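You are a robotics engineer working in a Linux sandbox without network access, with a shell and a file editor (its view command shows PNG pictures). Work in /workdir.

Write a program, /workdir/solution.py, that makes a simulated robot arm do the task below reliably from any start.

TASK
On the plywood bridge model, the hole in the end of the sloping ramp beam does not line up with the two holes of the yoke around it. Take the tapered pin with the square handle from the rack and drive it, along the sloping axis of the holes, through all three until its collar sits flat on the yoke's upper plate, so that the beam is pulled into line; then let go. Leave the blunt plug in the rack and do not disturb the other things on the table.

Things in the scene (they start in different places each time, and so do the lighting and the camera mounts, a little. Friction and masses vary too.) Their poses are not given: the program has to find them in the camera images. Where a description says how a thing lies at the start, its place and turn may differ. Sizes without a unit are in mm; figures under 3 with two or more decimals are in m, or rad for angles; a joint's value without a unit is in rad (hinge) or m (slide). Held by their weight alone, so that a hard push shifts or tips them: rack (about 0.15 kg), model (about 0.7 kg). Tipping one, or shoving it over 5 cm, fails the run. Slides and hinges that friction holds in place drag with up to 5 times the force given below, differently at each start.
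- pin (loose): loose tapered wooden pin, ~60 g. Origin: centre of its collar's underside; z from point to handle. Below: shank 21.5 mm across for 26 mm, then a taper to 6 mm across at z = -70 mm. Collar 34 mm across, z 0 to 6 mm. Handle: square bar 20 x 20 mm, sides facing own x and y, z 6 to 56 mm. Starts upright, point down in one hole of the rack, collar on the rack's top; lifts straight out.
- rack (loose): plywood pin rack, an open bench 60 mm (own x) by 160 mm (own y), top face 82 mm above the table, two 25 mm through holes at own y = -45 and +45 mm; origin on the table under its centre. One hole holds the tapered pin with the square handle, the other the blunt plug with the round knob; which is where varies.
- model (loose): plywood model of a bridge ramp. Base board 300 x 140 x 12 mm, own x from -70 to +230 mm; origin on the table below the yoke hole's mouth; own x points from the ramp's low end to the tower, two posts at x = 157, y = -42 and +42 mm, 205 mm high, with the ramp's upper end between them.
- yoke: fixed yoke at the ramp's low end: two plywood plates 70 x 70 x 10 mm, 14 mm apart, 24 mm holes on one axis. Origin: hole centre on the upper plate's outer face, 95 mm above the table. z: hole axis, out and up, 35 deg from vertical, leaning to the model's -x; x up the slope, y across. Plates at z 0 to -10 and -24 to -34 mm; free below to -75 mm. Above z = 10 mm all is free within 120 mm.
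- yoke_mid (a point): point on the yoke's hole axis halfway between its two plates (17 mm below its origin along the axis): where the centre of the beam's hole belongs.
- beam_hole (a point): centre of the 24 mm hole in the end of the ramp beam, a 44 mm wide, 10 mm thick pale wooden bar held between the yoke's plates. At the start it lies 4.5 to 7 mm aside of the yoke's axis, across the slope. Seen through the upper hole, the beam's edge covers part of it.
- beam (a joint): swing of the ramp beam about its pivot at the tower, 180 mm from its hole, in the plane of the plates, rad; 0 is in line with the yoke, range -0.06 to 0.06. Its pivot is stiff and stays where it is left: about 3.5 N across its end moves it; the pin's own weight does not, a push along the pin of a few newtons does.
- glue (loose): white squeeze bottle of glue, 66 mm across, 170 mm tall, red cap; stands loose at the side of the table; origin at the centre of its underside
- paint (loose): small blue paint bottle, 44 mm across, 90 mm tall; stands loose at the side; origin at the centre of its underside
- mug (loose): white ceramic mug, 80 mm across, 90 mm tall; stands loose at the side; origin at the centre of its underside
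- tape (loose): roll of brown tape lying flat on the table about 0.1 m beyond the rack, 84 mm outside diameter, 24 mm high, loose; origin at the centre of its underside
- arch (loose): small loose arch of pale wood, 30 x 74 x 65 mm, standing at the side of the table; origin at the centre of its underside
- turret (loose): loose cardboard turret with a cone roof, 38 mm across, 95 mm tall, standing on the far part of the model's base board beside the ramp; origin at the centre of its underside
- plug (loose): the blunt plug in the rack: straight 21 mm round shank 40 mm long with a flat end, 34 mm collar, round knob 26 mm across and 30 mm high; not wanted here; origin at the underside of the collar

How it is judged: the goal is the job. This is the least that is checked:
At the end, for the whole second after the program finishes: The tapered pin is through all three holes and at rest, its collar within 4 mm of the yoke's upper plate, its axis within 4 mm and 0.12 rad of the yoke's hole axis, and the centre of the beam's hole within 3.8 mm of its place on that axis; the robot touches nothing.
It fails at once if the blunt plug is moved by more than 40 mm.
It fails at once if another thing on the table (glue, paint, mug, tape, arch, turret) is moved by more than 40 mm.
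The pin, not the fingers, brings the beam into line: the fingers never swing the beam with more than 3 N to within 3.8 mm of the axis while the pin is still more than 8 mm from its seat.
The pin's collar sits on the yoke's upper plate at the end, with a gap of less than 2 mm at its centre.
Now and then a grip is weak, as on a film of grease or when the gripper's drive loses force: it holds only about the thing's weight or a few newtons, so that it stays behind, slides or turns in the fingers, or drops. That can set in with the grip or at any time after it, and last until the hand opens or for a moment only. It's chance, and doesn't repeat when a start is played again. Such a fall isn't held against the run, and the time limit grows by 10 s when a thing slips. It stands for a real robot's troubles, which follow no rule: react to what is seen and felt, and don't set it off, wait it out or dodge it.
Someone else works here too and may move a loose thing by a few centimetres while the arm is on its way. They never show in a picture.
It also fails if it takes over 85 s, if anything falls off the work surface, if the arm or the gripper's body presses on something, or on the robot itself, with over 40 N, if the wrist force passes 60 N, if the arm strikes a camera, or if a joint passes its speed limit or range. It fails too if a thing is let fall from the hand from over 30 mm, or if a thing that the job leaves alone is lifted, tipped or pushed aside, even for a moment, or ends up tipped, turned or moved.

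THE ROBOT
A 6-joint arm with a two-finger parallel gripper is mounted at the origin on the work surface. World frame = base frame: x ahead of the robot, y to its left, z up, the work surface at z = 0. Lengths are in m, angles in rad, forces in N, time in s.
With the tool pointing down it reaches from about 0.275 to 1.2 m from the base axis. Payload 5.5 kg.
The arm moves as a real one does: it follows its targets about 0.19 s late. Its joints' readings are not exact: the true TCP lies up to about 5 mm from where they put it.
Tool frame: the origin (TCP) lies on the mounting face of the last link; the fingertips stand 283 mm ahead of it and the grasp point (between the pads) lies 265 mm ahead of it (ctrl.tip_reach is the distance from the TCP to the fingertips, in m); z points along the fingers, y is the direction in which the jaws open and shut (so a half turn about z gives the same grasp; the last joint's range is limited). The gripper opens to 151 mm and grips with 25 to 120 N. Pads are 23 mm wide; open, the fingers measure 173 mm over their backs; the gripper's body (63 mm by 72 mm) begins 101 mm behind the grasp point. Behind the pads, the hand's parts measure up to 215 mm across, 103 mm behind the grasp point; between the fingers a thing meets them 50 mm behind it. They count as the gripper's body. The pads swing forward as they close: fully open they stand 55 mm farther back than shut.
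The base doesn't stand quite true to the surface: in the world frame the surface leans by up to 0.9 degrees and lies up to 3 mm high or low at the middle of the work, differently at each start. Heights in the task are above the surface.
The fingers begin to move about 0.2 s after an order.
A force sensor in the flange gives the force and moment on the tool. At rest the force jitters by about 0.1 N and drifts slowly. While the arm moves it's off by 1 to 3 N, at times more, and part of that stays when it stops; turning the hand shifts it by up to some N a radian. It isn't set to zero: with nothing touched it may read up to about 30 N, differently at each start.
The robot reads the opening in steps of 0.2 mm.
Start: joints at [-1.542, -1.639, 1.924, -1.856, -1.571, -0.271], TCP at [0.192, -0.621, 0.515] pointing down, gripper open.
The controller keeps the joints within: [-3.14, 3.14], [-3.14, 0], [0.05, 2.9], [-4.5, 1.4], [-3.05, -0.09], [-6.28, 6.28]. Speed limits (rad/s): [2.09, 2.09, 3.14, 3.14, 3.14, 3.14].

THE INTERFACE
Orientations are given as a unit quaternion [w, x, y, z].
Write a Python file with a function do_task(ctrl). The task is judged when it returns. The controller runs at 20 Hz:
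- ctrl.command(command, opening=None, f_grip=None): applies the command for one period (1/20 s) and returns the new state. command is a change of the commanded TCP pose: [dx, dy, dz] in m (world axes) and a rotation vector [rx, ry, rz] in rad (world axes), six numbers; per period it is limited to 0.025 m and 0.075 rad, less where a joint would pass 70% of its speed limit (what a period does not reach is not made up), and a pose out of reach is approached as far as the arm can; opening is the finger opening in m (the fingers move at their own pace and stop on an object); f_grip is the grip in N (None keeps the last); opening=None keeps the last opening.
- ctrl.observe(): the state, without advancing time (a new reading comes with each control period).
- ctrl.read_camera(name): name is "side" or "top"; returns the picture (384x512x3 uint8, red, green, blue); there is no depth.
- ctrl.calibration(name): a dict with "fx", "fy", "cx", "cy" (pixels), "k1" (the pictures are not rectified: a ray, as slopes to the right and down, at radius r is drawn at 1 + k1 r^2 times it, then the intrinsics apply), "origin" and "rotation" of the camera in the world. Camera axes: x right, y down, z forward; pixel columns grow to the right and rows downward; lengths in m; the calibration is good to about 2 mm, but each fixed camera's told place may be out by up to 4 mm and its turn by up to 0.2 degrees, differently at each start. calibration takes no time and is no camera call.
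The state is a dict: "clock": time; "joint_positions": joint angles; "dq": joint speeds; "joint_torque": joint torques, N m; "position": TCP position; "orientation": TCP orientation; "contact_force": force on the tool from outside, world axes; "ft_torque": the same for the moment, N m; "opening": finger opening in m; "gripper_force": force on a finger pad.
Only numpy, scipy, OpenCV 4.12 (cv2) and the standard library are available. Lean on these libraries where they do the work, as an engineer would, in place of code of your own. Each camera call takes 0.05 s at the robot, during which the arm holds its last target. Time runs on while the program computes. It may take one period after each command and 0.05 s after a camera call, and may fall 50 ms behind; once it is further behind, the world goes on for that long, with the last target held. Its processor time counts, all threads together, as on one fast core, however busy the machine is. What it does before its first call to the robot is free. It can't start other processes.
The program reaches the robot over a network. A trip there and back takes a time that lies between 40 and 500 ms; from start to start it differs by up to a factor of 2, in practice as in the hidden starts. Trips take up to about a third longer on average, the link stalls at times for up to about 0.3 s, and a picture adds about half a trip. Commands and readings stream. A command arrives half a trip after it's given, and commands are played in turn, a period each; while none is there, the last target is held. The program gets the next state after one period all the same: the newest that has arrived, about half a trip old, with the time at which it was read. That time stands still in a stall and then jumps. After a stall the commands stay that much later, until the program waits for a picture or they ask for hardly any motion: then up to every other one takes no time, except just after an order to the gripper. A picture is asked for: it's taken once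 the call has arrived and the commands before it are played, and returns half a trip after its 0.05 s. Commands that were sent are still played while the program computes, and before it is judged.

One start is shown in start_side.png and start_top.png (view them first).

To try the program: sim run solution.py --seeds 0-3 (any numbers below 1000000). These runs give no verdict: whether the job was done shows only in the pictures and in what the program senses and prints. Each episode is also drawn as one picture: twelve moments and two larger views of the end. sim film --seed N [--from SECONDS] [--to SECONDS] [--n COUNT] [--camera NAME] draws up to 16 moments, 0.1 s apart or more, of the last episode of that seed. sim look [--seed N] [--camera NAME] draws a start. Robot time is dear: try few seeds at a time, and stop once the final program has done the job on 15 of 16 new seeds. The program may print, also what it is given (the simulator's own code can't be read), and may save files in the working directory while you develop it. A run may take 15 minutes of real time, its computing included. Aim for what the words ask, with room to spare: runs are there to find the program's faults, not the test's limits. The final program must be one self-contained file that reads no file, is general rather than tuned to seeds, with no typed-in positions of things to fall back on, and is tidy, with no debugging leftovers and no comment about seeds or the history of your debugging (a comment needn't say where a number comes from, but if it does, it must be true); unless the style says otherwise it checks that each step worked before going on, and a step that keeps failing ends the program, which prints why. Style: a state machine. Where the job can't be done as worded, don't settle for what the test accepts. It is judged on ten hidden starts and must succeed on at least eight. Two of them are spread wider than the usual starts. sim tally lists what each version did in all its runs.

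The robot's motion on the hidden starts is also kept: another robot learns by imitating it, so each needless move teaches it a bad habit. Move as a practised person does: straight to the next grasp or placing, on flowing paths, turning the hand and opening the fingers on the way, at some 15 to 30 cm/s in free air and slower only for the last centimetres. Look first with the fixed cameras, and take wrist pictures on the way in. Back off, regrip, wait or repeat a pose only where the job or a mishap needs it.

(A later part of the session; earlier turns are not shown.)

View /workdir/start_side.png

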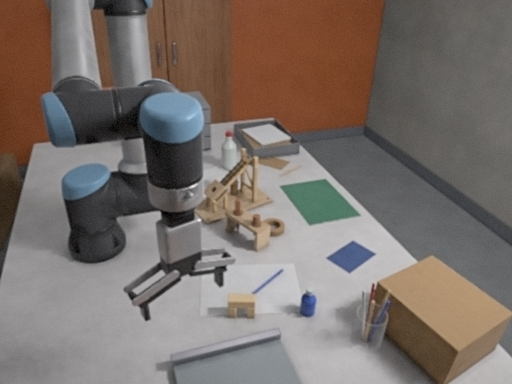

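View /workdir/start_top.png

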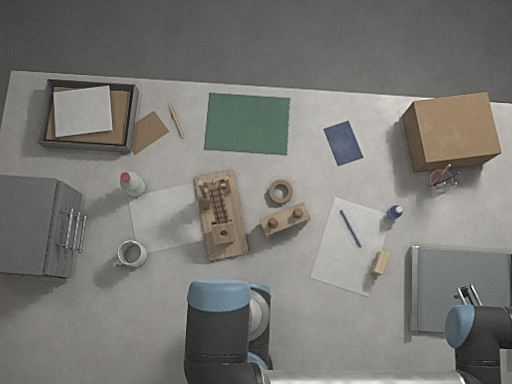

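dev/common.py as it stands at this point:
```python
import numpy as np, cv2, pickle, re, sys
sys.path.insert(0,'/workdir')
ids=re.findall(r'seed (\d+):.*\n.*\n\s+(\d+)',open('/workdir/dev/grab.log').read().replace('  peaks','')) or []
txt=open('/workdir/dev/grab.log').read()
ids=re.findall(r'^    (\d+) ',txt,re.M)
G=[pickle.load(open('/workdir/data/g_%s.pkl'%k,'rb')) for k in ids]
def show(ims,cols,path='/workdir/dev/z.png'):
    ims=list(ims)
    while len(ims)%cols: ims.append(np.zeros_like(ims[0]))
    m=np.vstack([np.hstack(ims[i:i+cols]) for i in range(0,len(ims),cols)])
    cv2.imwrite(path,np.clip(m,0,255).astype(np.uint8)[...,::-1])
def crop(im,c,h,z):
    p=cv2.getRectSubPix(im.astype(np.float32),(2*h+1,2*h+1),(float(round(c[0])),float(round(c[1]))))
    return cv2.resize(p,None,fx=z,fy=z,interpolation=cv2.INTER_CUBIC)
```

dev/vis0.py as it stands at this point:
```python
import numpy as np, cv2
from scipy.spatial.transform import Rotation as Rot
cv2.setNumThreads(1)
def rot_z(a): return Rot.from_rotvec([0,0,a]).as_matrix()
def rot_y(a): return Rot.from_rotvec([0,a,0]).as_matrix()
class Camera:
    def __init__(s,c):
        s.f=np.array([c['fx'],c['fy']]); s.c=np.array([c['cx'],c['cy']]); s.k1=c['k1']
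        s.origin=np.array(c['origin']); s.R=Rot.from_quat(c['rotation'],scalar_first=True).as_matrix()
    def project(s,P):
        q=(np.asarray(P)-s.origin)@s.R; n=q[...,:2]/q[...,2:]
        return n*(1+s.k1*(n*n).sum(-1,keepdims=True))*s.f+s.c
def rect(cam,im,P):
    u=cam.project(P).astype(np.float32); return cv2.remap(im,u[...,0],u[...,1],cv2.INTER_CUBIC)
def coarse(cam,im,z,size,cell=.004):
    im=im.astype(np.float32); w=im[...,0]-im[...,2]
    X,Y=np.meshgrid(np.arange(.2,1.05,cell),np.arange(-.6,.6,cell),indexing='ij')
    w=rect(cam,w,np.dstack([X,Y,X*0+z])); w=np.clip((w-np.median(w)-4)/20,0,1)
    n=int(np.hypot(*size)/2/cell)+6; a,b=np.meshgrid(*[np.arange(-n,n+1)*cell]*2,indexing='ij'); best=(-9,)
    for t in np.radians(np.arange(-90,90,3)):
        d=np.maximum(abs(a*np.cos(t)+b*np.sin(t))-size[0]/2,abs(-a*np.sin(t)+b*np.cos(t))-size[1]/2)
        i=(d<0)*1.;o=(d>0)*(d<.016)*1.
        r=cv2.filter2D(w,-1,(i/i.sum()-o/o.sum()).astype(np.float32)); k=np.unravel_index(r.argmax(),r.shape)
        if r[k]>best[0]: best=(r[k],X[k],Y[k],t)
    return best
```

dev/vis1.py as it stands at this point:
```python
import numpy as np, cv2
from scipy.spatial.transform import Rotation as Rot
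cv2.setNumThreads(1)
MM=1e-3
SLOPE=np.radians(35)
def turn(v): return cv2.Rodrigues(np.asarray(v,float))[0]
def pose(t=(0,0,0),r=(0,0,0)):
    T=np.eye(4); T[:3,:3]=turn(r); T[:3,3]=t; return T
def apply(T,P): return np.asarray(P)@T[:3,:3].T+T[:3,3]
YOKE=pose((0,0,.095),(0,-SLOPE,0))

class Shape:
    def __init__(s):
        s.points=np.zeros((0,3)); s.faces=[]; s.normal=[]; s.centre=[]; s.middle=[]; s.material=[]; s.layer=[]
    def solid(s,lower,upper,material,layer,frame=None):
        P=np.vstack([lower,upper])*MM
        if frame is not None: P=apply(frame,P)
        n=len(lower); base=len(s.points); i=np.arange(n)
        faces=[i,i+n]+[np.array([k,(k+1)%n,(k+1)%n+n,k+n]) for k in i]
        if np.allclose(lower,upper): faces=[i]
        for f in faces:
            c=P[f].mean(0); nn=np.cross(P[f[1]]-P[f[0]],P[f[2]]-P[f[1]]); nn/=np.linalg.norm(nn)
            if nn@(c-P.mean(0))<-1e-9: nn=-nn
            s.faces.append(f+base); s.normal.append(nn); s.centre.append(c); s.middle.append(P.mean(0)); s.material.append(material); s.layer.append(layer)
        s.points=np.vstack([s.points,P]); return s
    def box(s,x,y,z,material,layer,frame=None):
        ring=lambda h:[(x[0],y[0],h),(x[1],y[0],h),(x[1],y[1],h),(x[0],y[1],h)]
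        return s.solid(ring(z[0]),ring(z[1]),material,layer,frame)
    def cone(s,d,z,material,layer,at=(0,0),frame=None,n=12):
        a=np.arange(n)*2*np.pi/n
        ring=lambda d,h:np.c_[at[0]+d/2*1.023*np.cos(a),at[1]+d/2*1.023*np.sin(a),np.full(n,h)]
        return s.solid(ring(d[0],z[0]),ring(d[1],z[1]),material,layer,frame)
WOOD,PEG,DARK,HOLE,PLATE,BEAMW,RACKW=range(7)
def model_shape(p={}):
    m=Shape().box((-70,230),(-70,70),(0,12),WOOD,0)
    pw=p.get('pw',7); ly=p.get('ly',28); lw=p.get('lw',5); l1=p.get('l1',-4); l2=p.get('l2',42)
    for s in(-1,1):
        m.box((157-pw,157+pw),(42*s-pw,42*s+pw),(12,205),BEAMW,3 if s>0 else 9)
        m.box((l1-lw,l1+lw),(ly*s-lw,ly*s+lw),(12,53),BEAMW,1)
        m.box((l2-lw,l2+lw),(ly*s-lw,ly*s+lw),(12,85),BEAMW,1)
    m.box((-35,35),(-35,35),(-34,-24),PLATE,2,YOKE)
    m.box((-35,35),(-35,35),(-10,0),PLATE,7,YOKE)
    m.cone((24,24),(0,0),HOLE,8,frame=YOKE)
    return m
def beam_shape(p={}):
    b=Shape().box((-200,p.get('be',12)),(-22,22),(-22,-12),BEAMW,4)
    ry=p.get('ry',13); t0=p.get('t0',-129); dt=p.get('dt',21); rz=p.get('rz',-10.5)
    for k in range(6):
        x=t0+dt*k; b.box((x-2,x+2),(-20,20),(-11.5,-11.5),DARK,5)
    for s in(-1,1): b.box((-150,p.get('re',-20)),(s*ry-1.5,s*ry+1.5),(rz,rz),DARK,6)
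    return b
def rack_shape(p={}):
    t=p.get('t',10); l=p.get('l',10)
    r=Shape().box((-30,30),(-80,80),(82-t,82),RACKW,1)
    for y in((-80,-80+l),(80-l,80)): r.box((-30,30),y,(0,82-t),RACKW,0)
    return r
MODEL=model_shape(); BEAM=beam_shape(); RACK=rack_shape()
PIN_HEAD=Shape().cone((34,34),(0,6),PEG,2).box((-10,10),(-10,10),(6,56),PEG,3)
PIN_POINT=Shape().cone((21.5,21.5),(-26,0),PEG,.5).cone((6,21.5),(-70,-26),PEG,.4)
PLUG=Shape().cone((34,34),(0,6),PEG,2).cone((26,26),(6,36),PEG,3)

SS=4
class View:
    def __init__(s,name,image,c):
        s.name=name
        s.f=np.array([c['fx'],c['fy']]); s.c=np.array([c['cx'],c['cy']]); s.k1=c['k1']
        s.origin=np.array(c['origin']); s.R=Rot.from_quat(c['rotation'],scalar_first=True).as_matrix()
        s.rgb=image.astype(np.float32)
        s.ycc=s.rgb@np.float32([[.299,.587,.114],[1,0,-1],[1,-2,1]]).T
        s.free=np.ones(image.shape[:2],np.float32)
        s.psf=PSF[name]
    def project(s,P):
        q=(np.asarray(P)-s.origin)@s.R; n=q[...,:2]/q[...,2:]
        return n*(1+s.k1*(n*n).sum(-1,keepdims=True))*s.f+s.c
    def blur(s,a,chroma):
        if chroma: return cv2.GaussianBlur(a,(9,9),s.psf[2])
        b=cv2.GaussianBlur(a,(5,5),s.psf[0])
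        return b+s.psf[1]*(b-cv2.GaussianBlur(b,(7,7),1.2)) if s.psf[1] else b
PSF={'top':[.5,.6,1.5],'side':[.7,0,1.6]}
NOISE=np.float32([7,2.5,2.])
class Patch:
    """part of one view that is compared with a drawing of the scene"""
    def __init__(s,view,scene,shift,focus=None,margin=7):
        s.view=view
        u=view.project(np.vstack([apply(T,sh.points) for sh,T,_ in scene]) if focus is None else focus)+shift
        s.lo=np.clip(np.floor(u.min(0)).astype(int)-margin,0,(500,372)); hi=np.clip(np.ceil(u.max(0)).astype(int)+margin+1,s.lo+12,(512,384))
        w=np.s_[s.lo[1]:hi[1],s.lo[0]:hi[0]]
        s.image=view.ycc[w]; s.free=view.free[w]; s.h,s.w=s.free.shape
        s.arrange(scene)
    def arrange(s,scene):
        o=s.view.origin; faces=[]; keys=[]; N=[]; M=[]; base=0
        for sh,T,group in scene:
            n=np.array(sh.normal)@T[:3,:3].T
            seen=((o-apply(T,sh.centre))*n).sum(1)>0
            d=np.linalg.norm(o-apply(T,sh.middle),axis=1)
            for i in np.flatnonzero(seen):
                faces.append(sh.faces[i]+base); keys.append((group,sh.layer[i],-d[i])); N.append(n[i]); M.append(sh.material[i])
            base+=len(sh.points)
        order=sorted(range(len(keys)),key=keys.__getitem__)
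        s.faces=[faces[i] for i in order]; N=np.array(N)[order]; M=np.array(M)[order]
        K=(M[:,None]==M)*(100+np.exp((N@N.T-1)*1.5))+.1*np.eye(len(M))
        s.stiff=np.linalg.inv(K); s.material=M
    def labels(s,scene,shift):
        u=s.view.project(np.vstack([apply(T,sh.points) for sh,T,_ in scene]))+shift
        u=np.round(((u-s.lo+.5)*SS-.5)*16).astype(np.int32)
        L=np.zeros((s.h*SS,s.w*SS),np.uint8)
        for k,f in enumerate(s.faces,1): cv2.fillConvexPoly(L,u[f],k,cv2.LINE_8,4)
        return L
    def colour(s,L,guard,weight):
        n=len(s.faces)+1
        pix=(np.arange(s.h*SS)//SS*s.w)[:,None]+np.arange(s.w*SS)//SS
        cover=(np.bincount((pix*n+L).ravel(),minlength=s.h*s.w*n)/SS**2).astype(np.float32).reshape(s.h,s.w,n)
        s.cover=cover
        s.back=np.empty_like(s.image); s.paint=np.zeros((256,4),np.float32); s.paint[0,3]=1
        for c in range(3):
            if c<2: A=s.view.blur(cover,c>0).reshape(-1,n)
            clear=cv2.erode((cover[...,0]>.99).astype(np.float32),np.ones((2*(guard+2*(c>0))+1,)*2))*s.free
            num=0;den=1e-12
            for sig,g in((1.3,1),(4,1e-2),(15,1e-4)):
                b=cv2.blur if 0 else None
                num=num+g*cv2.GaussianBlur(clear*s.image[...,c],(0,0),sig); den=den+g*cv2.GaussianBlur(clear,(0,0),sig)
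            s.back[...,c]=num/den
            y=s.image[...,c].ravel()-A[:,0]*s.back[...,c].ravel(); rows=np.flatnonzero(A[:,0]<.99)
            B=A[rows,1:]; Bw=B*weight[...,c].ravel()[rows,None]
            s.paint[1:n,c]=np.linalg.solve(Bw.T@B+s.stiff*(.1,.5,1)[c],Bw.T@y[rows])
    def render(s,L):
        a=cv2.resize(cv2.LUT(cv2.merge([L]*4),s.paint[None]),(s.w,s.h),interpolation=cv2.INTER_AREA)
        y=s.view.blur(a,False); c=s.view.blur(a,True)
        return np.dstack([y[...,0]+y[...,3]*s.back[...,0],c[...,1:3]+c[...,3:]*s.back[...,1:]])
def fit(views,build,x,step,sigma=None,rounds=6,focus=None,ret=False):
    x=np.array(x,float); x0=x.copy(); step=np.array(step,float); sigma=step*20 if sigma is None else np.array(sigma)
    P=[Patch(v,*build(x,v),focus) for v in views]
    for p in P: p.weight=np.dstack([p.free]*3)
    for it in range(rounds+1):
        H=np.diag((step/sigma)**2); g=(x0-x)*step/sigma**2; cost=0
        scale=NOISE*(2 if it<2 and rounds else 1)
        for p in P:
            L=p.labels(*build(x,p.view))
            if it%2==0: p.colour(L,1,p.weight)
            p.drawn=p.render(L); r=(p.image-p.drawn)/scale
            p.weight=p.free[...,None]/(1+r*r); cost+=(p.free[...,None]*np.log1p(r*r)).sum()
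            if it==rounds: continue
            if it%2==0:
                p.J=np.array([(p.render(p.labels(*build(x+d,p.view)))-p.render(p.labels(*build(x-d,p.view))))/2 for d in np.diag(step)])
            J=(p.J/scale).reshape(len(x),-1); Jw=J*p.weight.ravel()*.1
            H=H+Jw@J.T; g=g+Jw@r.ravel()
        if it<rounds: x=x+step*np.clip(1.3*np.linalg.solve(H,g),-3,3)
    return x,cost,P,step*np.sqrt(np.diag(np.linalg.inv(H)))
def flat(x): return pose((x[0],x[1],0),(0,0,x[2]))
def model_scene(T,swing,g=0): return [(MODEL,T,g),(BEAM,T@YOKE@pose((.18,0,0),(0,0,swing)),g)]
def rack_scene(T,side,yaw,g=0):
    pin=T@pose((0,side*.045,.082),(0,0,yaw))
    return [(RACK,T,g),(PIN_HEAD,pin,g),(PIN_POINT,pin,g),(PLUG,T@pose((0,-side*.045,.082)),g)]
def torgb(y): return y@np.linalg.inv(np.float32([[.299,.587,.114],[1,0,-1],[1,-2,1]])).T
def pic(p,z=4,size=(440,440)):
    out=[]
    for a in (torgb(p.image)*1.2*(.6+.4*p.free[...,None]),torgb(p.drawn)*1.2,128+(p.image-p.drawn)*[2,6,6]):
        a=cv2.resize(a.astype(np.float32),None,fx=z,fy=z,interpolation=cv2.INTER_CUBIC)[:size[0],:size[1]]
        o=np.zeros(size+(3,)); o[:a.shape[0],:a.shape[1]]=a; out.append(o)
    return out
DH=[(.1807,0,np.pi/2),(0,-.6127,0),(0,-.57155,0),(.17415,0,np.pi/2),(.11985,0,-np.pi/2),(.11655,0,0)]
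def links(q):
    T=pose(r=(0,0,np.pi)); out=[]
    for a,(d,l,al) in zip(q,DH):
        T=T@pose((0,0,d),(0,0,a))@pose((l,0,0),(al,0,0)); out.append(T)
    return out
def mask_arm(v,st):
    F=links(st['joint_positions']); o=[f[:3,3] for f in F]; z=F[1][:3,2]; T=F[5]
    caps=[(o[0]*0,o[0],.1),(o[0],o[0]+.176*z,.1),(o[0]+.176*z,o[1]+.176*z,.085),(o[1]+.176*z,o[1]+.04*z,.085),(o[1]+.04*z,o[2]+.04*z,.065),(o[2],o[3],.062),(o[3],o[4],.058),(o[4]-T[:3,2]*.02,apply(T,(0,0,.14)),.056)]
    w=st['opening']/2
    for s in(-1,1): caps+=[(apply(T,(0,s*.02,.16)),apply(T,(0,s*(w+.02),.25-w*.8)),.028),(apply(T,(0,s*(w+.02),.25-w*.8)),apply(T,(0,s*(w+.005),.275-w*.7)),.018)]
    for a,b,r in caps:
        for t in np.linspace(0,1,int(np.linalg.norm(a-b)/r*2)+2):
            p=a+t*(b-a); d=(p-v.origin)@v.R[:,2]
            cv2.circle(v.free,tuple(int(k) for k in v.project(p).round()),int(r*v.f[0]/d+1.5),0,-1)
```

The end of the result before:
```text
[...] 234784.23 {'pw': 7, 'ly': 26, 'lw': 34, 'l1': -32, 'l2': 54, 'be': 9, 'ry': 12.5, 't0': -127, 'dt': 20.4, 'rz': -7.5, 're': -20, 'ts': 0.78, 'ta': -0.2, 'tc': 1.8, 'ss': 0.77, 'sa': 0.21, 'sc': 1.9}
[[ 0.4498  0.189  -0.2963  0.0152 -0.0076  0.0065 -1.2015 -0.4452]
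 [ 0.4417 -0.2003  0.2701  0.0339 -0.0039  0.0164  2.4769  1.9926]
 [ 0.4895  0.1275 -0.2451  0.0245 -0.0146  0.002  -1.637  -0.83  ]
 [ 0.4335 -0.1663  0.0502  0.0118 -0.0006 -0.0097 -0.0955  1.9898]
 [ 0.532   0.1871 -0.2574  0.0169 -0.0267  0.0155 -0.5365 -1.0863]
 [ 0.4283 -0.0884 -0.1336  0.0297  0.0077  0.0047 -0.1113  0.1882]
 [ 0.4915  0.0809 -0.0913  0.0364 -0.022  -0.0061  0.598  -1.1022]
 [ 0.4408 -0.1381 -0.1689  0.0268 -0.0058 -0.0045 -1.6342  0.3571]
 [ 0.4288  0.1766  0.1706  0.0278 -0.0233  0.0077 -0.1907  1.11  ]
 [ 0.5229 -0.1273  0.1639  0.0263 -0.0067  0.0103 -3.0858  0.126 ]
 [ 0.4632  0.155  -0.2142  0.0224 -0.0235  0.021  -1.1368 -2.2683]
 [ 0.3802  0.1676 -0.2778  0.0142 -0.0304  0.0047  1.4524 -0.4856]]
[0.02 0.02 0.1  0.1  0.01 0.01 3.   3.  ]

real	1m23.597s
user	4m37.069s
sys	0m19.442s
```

```bash
cd /workdir/dev; python3 - <<'E'
s=open('vis1.py').read()
s=s.replace("T=F[5]\n","T=F[5]@pose(r=(0,0,-np.pi/2))\n")
s=s.replace("""            y=s.image[...,c].ravel()-A[:,0]*s.back[...,c].ravel(); rows=np.flatnonzero(A[:,0]<.99)
            B=A[rows,1:];""","""            y=detail(s.image[...,c]-A[...,0]*s.back[...,c],c).ravel(); rows=np.flatnonzero(A[...,0]<.99)
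            if c<2: B=detail(A[...,1:],c).reshape(-1,n-1)[rows]
           """)
s=s.replace("A=s.view.blur(cover,c>0).reshape(-1,n)","A=s.view.blur(cover,c>0)")
s=s.replace("class Patch:","""HP=[.85,1.5,.5,3.]
def detail(a,c):
    k,sg=HP[2*(c>0):][:2]
    return (a-k*cv2.GaussianBlur(a,(0,0),sg).reshape(a.shape))
def details(a): return np.dstack([detail(a[...,0],0),detail(a[...,1:],1)])
class Patch:""")
s=s.replace("r=(p.image-p.drawn)/scale","r=details(p.image-p.drawn)/scale")
s=s.replace("[(p.render(p.labels(*build(x+d,p.view)))-","[details(p.render(p.labels(*build(x+d,p.view)))-")
s=s.replace("NOISE=np.float32([7,2.5,2.])","NOISE=np.float32([5,2.,1.5])")
s=s.replace("128+(p.image-p.drawn)*[2,6,6]","128+details(p.image-p.drawn)*[3,6,6]")
open('vis1.py','w').write(s)
s=open('v.py').read()
s=s.replace("lw=1,","").replace("range(4):","range(2):").replace("pw=1,ly=2,l1=2,l2=2,be=3","pw=1,ly=1,l1=1,l2=1,be=3")
s+="""
ims=[]
for i in (0,4,7,9):
    g=G[i];vis1.MODEL=model_shape(p); vis1.BEAM=beam_shape(p); PSF['top']=[p['ts'],p['ta'],p['tc']]; PSF['side']=[p['ss'],p['sa'],p['sc']]
    V=[View(n,g[n][0],g[n+'_cal']) for n in('top','side')]
    for v in V: mask_arm(v,g['s'])
    b=lambda x,v:(model_scene(pose((x[0],x[1],0),(x[4],x[5],0))@pose(r=(0,0,x[2])),x[3]),x[6:8]*(v.name=='side'))
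    x,c,P,s=fit(V,b,X[i],[.001,.001,.008,.012,.008,.008,.3,.3],rounds=2)
    ims+=pic(P[0],3.5,(380,340))+pic(P[1],3.5,(380,340))
show(ims,6)
"""
open('geo.py','w').write(s)
E
time OMP_NUM_THREADS=1 OPENBLAS_NUM_THREADS=1 python3 geo.py
```

View /workdir/dev/z.png

```text
[[-0.9554 -0.2954 -0.      0.1921]
 [-0.2954  0.9554  0.     -0.6214]
 [-0.      0.     -1.      0.5144]
 [ 0.      0.      0.      1.    ]] [[ 2.95360640e-01 -9.55385834e-01 -5.25187765e-06]
 [-9.55385834e-01 -2.95360640e-01  3.58786379e-05]
 [-3.58291403e-05 -5.57956795e-06 -9.99999999e-01]]
230167.31 {'pw': 7, 'ly': 29, 'lw': 5, 'l1': -8, 'l2': 37, 'be': 6, 'ry': 12.0, 't0': -128, 'dt': 20.7, 'rz': -8.5, 're': -20, 'ts': 0.78, 'ta': 0.4, 'tc': 1.8, 'ss': 0.77, 'sa': 0.21, 'sc': 2.05}
227850.86 {'pw': 7, 'ly': 26, 'lw': 5, 'l1': -12, 'l2': 35, 'be': 6, 'ry': 12.0, 't0': -127, 'dt': 20.4, 'rz': -7.5, 're': -20, 'ts': 0.71, 'ta': 0.4, 'tc': 1.8, 'ss': 0.77, 'sa': 0.21, 'sc': 2.05}
[[ 0.45    0.1892 -0.2944  0.0191 -0.0064  0.0047 -1.3037 -0.4552]
 [ 0.4411 -0.2003  0.2726  0.0399 -0.0022  0.021   2.4867  1.7503]
 [ 0.4897  0.1284 -0.2471  0.0286 -0.0098 -0.0029 -1.5351 -0.6845]
 [ 0.4334 -0.1664  0.0509  0.0246 -0.0007 -0.0091 -0.2481  1.7159]
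 [ 0.532   0.1883 -0.2554  0.0248 -0.0222  0.0124 -0.4271 -0.8877]
 [ 0.4282 -0.0886 -0.1341  0.0397  0.0009  0.006  -0.0424  0.0296]
 [ 0.4916  0.0808 -0.089   0.0383 -0.0199 -0.0033  0.4684 -1.2435]
 [ 0.4405 -0.1378 -0.1664  0.0348 -0.0043 -0.0037 -1.5327  0.1353]
 [ 0.4289  0.1769  0.1688  0.0298 -0.0198  0.0071 -0.3992  1.1079]
 [ 0.5226 -0.1275  0.1635  0.0322 -0.0085  0.0092 -2.9591  0.3005]
 [ 0.4632  0.1561 -0.2133  0.0277 -0.015   0.0192 -1.1126 -2.218 ]
 [ 0.3809  0.1685 -0.2825  0.0198 -0.0259  0.0038  1.1487 -0.5167]]
[0.02 0.02 0.1  0.1  0.01 0.01 3.   3.  ]

real	0m39.250s
user	2m9.262s
sys	0m9.615s
```

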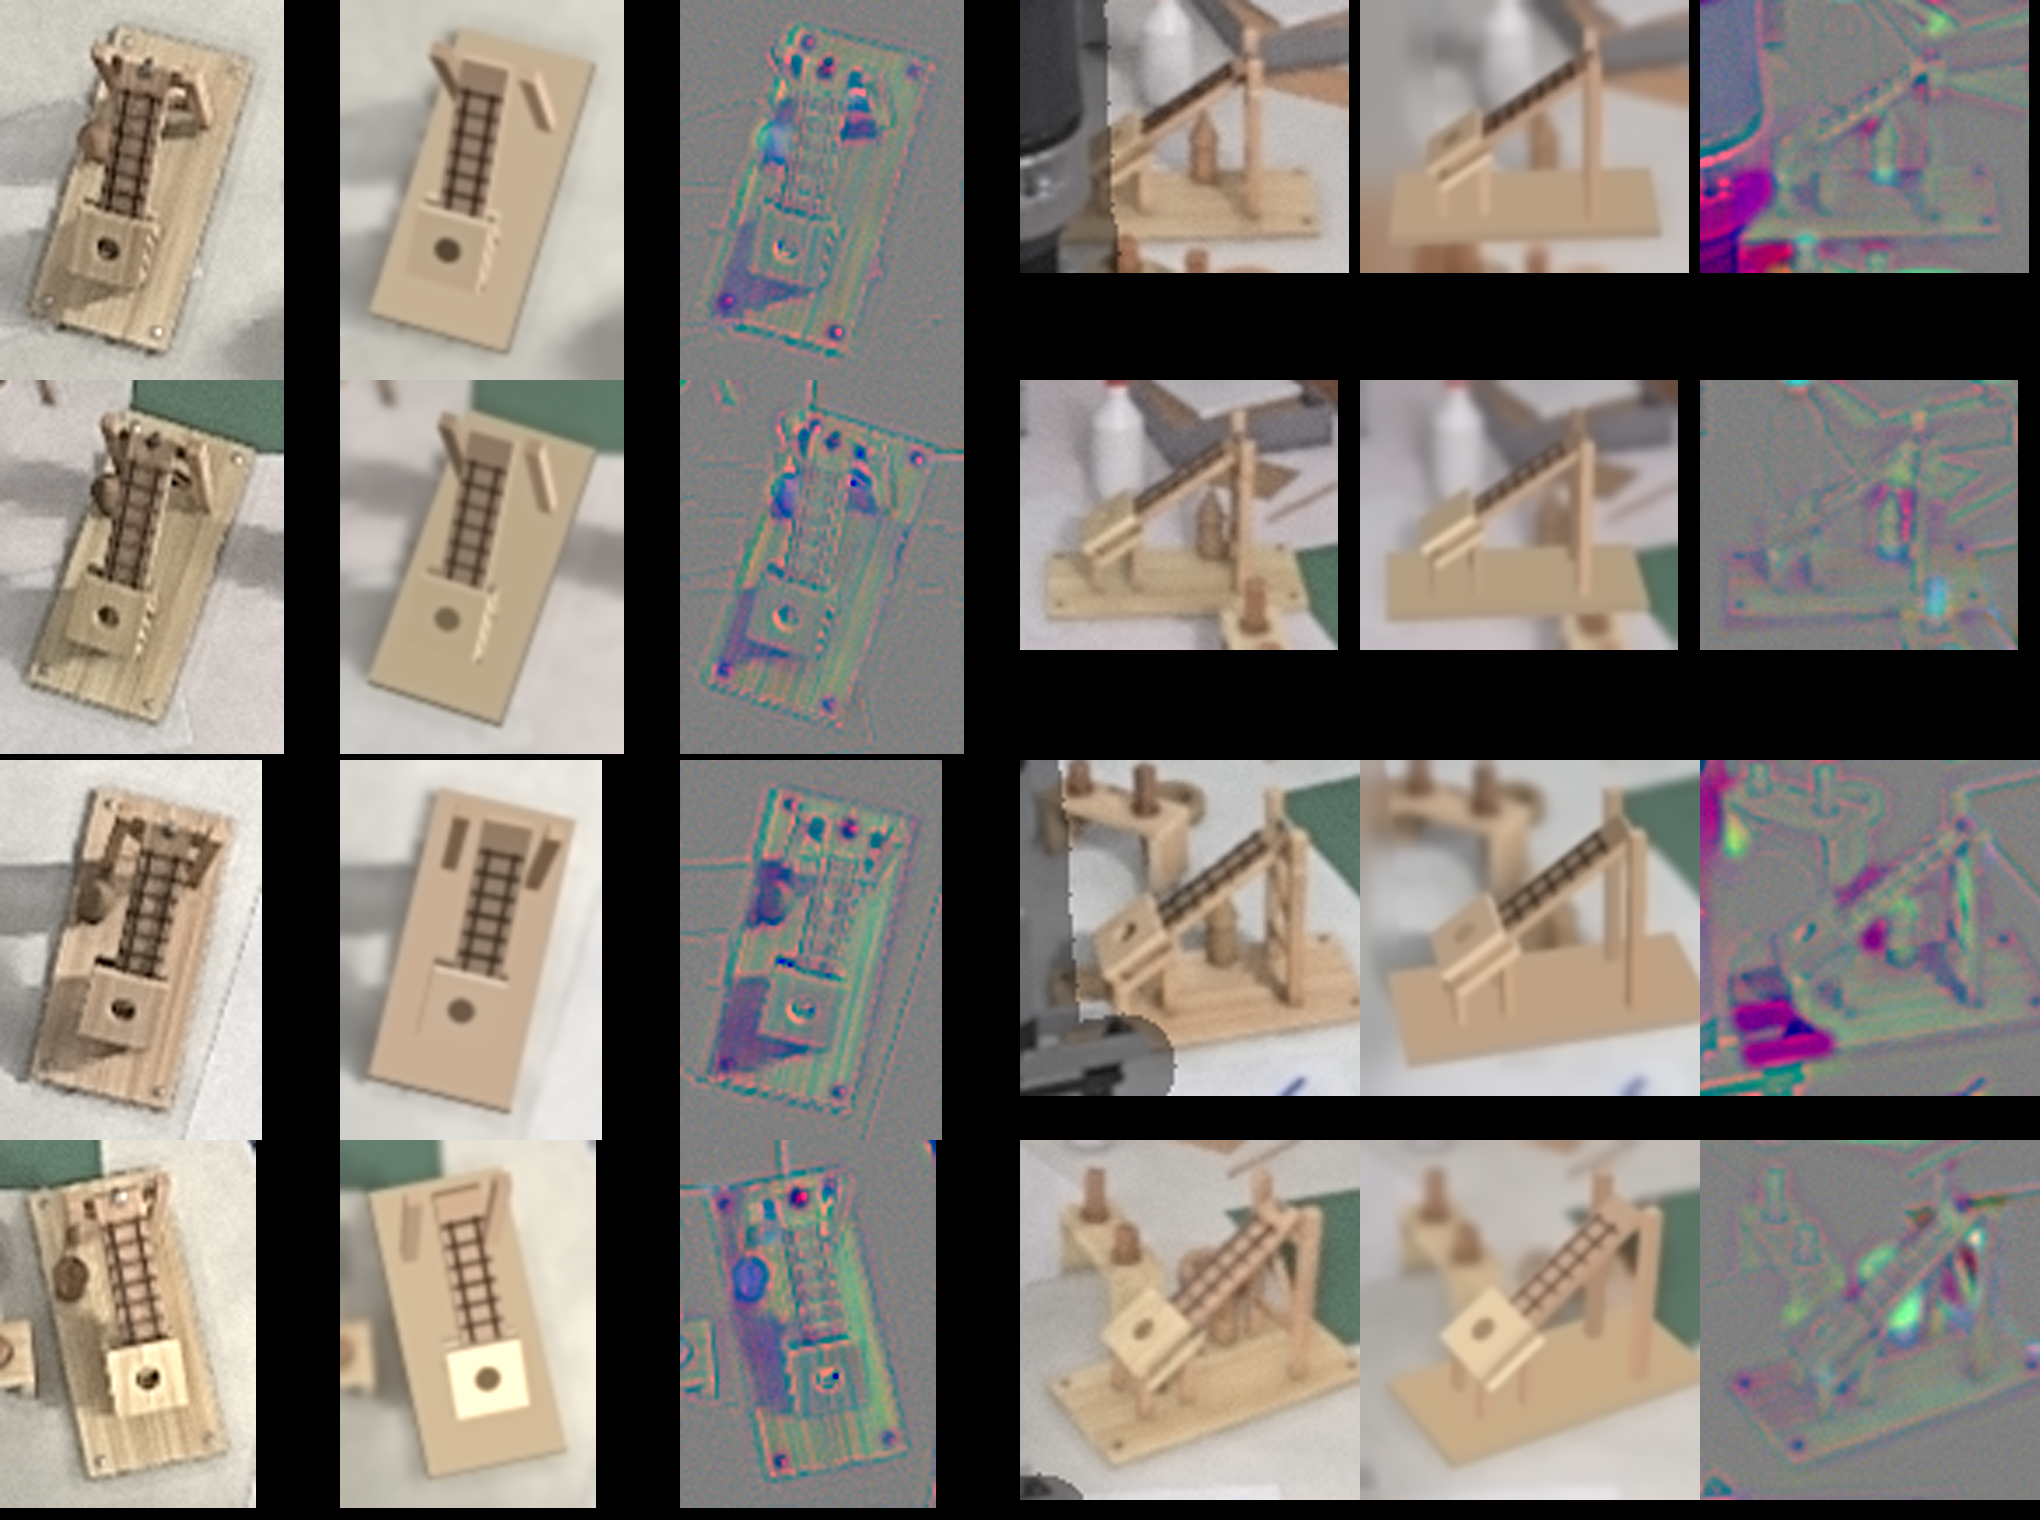

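```bash
cd /workdir/dev; python3 - <<'E'
s=open('vis1.py').read()
s=s.replace("PSF={'top':[.5,.6,1.5],'side':[.7,0,1.6]}","PSF={'top':[.7,.5,1.8],'side':[.77,.2,2.0]}").replace("(9,9),s.psf[2]","(11,11),s.psf[2]")
s=s.replace("p.get('ly',28)","p.get('ly',27)").replace("p.get('l1',-4)","p.get('l1',-10)").replace("p.get('l2',42)","p.get('l2',36)").replace("p.get('be',12)","p.get('be',8)").replace("p.get('ry',13)","p.get('ry',12)").replace("p.get('t0',-129)","p.get('t0',-127)").replace("p.get('dt',21)","p.get('dt',20.4)").replace("p.get('rz',-10.5)","p.get('rz',-8)")
s=s.replace("""        ring=lambda h:[(x[0]""","""        x,y,z=[(a+min(.4,(b-a)/8),b-min(.4,(b-a)/8)) for a,b in(x,y,z)]
        ring=lambda h:[(x[0]""").replace("d/2*1.023","(d/2*1.023-.4)")
open('vis1.py','w').write(s)
E
cat > v.py <<'E'
from common import *; import vis0,vis1,time; from vis1 import *
np.set_printoptions(suppress=True,linewidth=170)
R=pickle.load(open('R.pkl','rb')); p,X=pickle.load(open('X.pkl','rb')); ims=[]
for i,g in enumerate(G):
  for fr in (0,1):
    V=[View(n,g[n][fr],g[n+'_cal']) for n in('top','side')]
    for v in V: mask_arm(v,g['s'])
    r=R[i][2]; t=time.time(); m=X[i]
    def sc(x,v,side,yaw):
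        near=np.linalg.norm(x[:2]-v.origin[:2])<np.linalg.norm(m[:2]+[.08,0]-v.origin[:2])
        return rack_scene(flat(x),side,yaw,1 if near else -1)+(model_scene(flat(m),m[3]) if v.name=='side' else []), x[3:5]*(v.name=='side')
    foc=apply(flat(r[1:]),RACK.points); foc=np.vstack([foc,foc+[0,0,.04]])
    res=[]
    for side in(-1,1):
        x,c,P,s=fit(V,lambda x,v:sc(x,v,side,.4),np.r_[r[1:],R[i][1]],[.001,.001,.015,.3,.3],[.02,.02,.2,2,2],focus=foc)
        res.append((c,side,x))
    foc=np.vstack([apply(flat(x)@pose((0,s*.045,.082)),PIN_HEAD.points) for s in(-1,1)])
    C=np.array([[[fit([v],lambda x,v:sc(x,v,side,yaw),x,np.ones(5),rounds=0,focus=foc)[1] for yaw in np.radians(np.arange(0,90,15))] for c,side,x in res] for v in V])
    k=np.unravel_index(C.sum(0).argmin(),C.shape[1:]); side=res[k[0]][1]; x=res[k[0]][2]
    a=np.radians(np.arange(0,90,15)); ph=lambda c:np.degrees(np.angle(-(c*np.exp(4j*a)).sum())/4)
    print(i,x.round(4),side,round(res[1-k[0]][0]-res[k[0]][0]),'margin',(C[:,1-k[0]].min(1)-C[:,k[0]].min(1)).round(),'yaw',[round(ph(c)) for c in (C[0,k[0]],C[1,k[0]],C.sum(0)[k[0]])],np.ptp(C[:,k[0]],axis=1).round(),round(time.time()-t,2))
    if fr==0 and i<8:
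        P=fit(V,lambda x,v:sc(x,v,side,np.radians(ph(C.sum(0)[k[0]]))),x,np.ones(5),rounds=0,focus=apply(flat(x),np.vstack([RACK.points,RACK.points+[0,0,.04]])))[2]
        ims+=pic(P[0],5,(240,330))+pic(P[1],4,(240,330))
show(ims,6)
E
OMP_NUM_THREADS=1 python3 v.py
```

View /workdir/dev/z.png

```text
0 [ 0.4228 -0.0943  0.5663 -1.3423  0.1851] -1 169 margin [  5. 397.] yaw [30, 44, 42] [ 25. 208.] 0.45
0 [ 0.4228 -0.0945  0.5652 -1.3241  0.1519] -1 160 margin [  9. 393.] yaw [29, 44, 43] [ 19. 205.] 0.51
1 [0.5585 0.0648 0.0026 2.1334 1.6668] 1 438 margin [ 75. 431.] yaw [-9, -13, -12] [ 32. 230.] 0.3
1 [0.5585 0.0647 0.0033 2.1292 1.6699] 1 407 margin [ 69. 398.] yaw [-9, -12, -11] [ 39. 214.] 0.31
2 [ 0.5263 -0.1075 -0.4046 -1.4617 -0.5427] 1 593 margin [ 93. 554.] yaw [-13, -1, -4] [ 45. 161.] 0.3
2 [ 0.5263 -0.1076 -0.4049 -1.4469 -0.5918] 1 582 margin [ 90. 504.] yaw [-11, -1, -3] [ 42. 155.] 0.3
3 [ 0.5591  0.0705 -0.426  -0.1937  1.4885] -1 406 margin [ 47. 344.] yaw [-17, 4, -1] [35. 91.] 0.3
3 [ 0.5591  0.0706 -0.426  -0.1958  1.4886] -1 422 margin [ 65. 358.] yaw [-19, 3, -2] [36. 94.] 0.29
4 [ 0.6064 -0.1085 -0.2368 -0.3235 -1.327 ] 1 712 margin [213. 458.] yaw [-10, -10, -10] [63. 84.] 0.33
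4 [ 0.6064 -0.1085 -0.2349 -0.3471 -1.3691] 1 716 margin [236. 471.] yaw [-9, -9, -9] [64. 94.] 0.31
5 [ 0.4029  0.2436 -0.5318  0.1651  0.2016] -1 25 margin [42.  0.] yaw [-3, -45, -3] [53.  0.] 0.3
5 [ 0.4028  0.2436 -0.5315  0.1721  0.2093] -1 10 margin [32.  0.] yaw [-3, -45, -3] [46.  0.] 0.31
6 [ 0.4672 -0.1147 -0.1477  0.2884 -1.6133] 1 310 margin [ 63. 191.] yaw [-39, -42, -42] [18. 90.] 0.32
6 [ 0.4672 -0.1146 -0.148   0.2918 -1.6241] 1 337 margin [ 72. 214.] yaw [-41, -43, -42] [19. 93.] 0.31
7 [ 0.5197  0.1265  0.6253 -1.4755 -0.2963] -1 496 margin [ 18. 507.] yaw [8, -28, -22] [41. 80.] 0.34
7 [ 0.5196  0.1264  0.6252 -1.4767 -0.2875] -1 507 margin [ 29. 504.] yaw [6, -30, -20] [49. 76.] 0.34
8 [ 0.5241 -0.1907  0.0551 -0.3048  1.1179] -1 553 margin [116. 497.] yaw [-23, -18, -19] [ 28. 155.] 0.32
8 [ 0.5242 -0.1907  0.0564 -0.3078  1.1054] -1 567 margin [116. 505.] yaw [-22, -19, -19] [ 33. 153.] 0.32
9 [ 0.5545  0.0624  0.0459 -2.4507  0.3927] 1 524 margin [110. 341.] yaw [-39, -39, -39] [53. 78.] 0.28
9 [ 0.5545  0.0623  0.0466 -2.4357  0.4026] 1 474 margin [ 98. 355.] yaw [-40, -38, -39] [56. 79.] 0.28
10 [ 0.4634 -0.1642  0.0615 -0.7148 -1.2183] 1 763 margin [115. 614.] yaw [6, 0, 2] [ 45. 105.] 0.32
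10 [ 0.4634 -0.1642  0.0623 -0.731  -1.2078] 1 735 margin [125. 608.] yaw [5, 0, 2] [ 49. 103.] 0.32
11 [ 0.5391 -0.1302 -0.4455  1.2636 -0.6402] 1 638 margin [171. 477.] yaw [13, 5, 6] [ 28. 187.] 0.31
11 [ 0.5392 -0.1302 -0.4461  1.2326 -0.612 ] 1 655 margin [167. 486.] yaw [20, 6, 8] [ 29. 158.] 0.31
```

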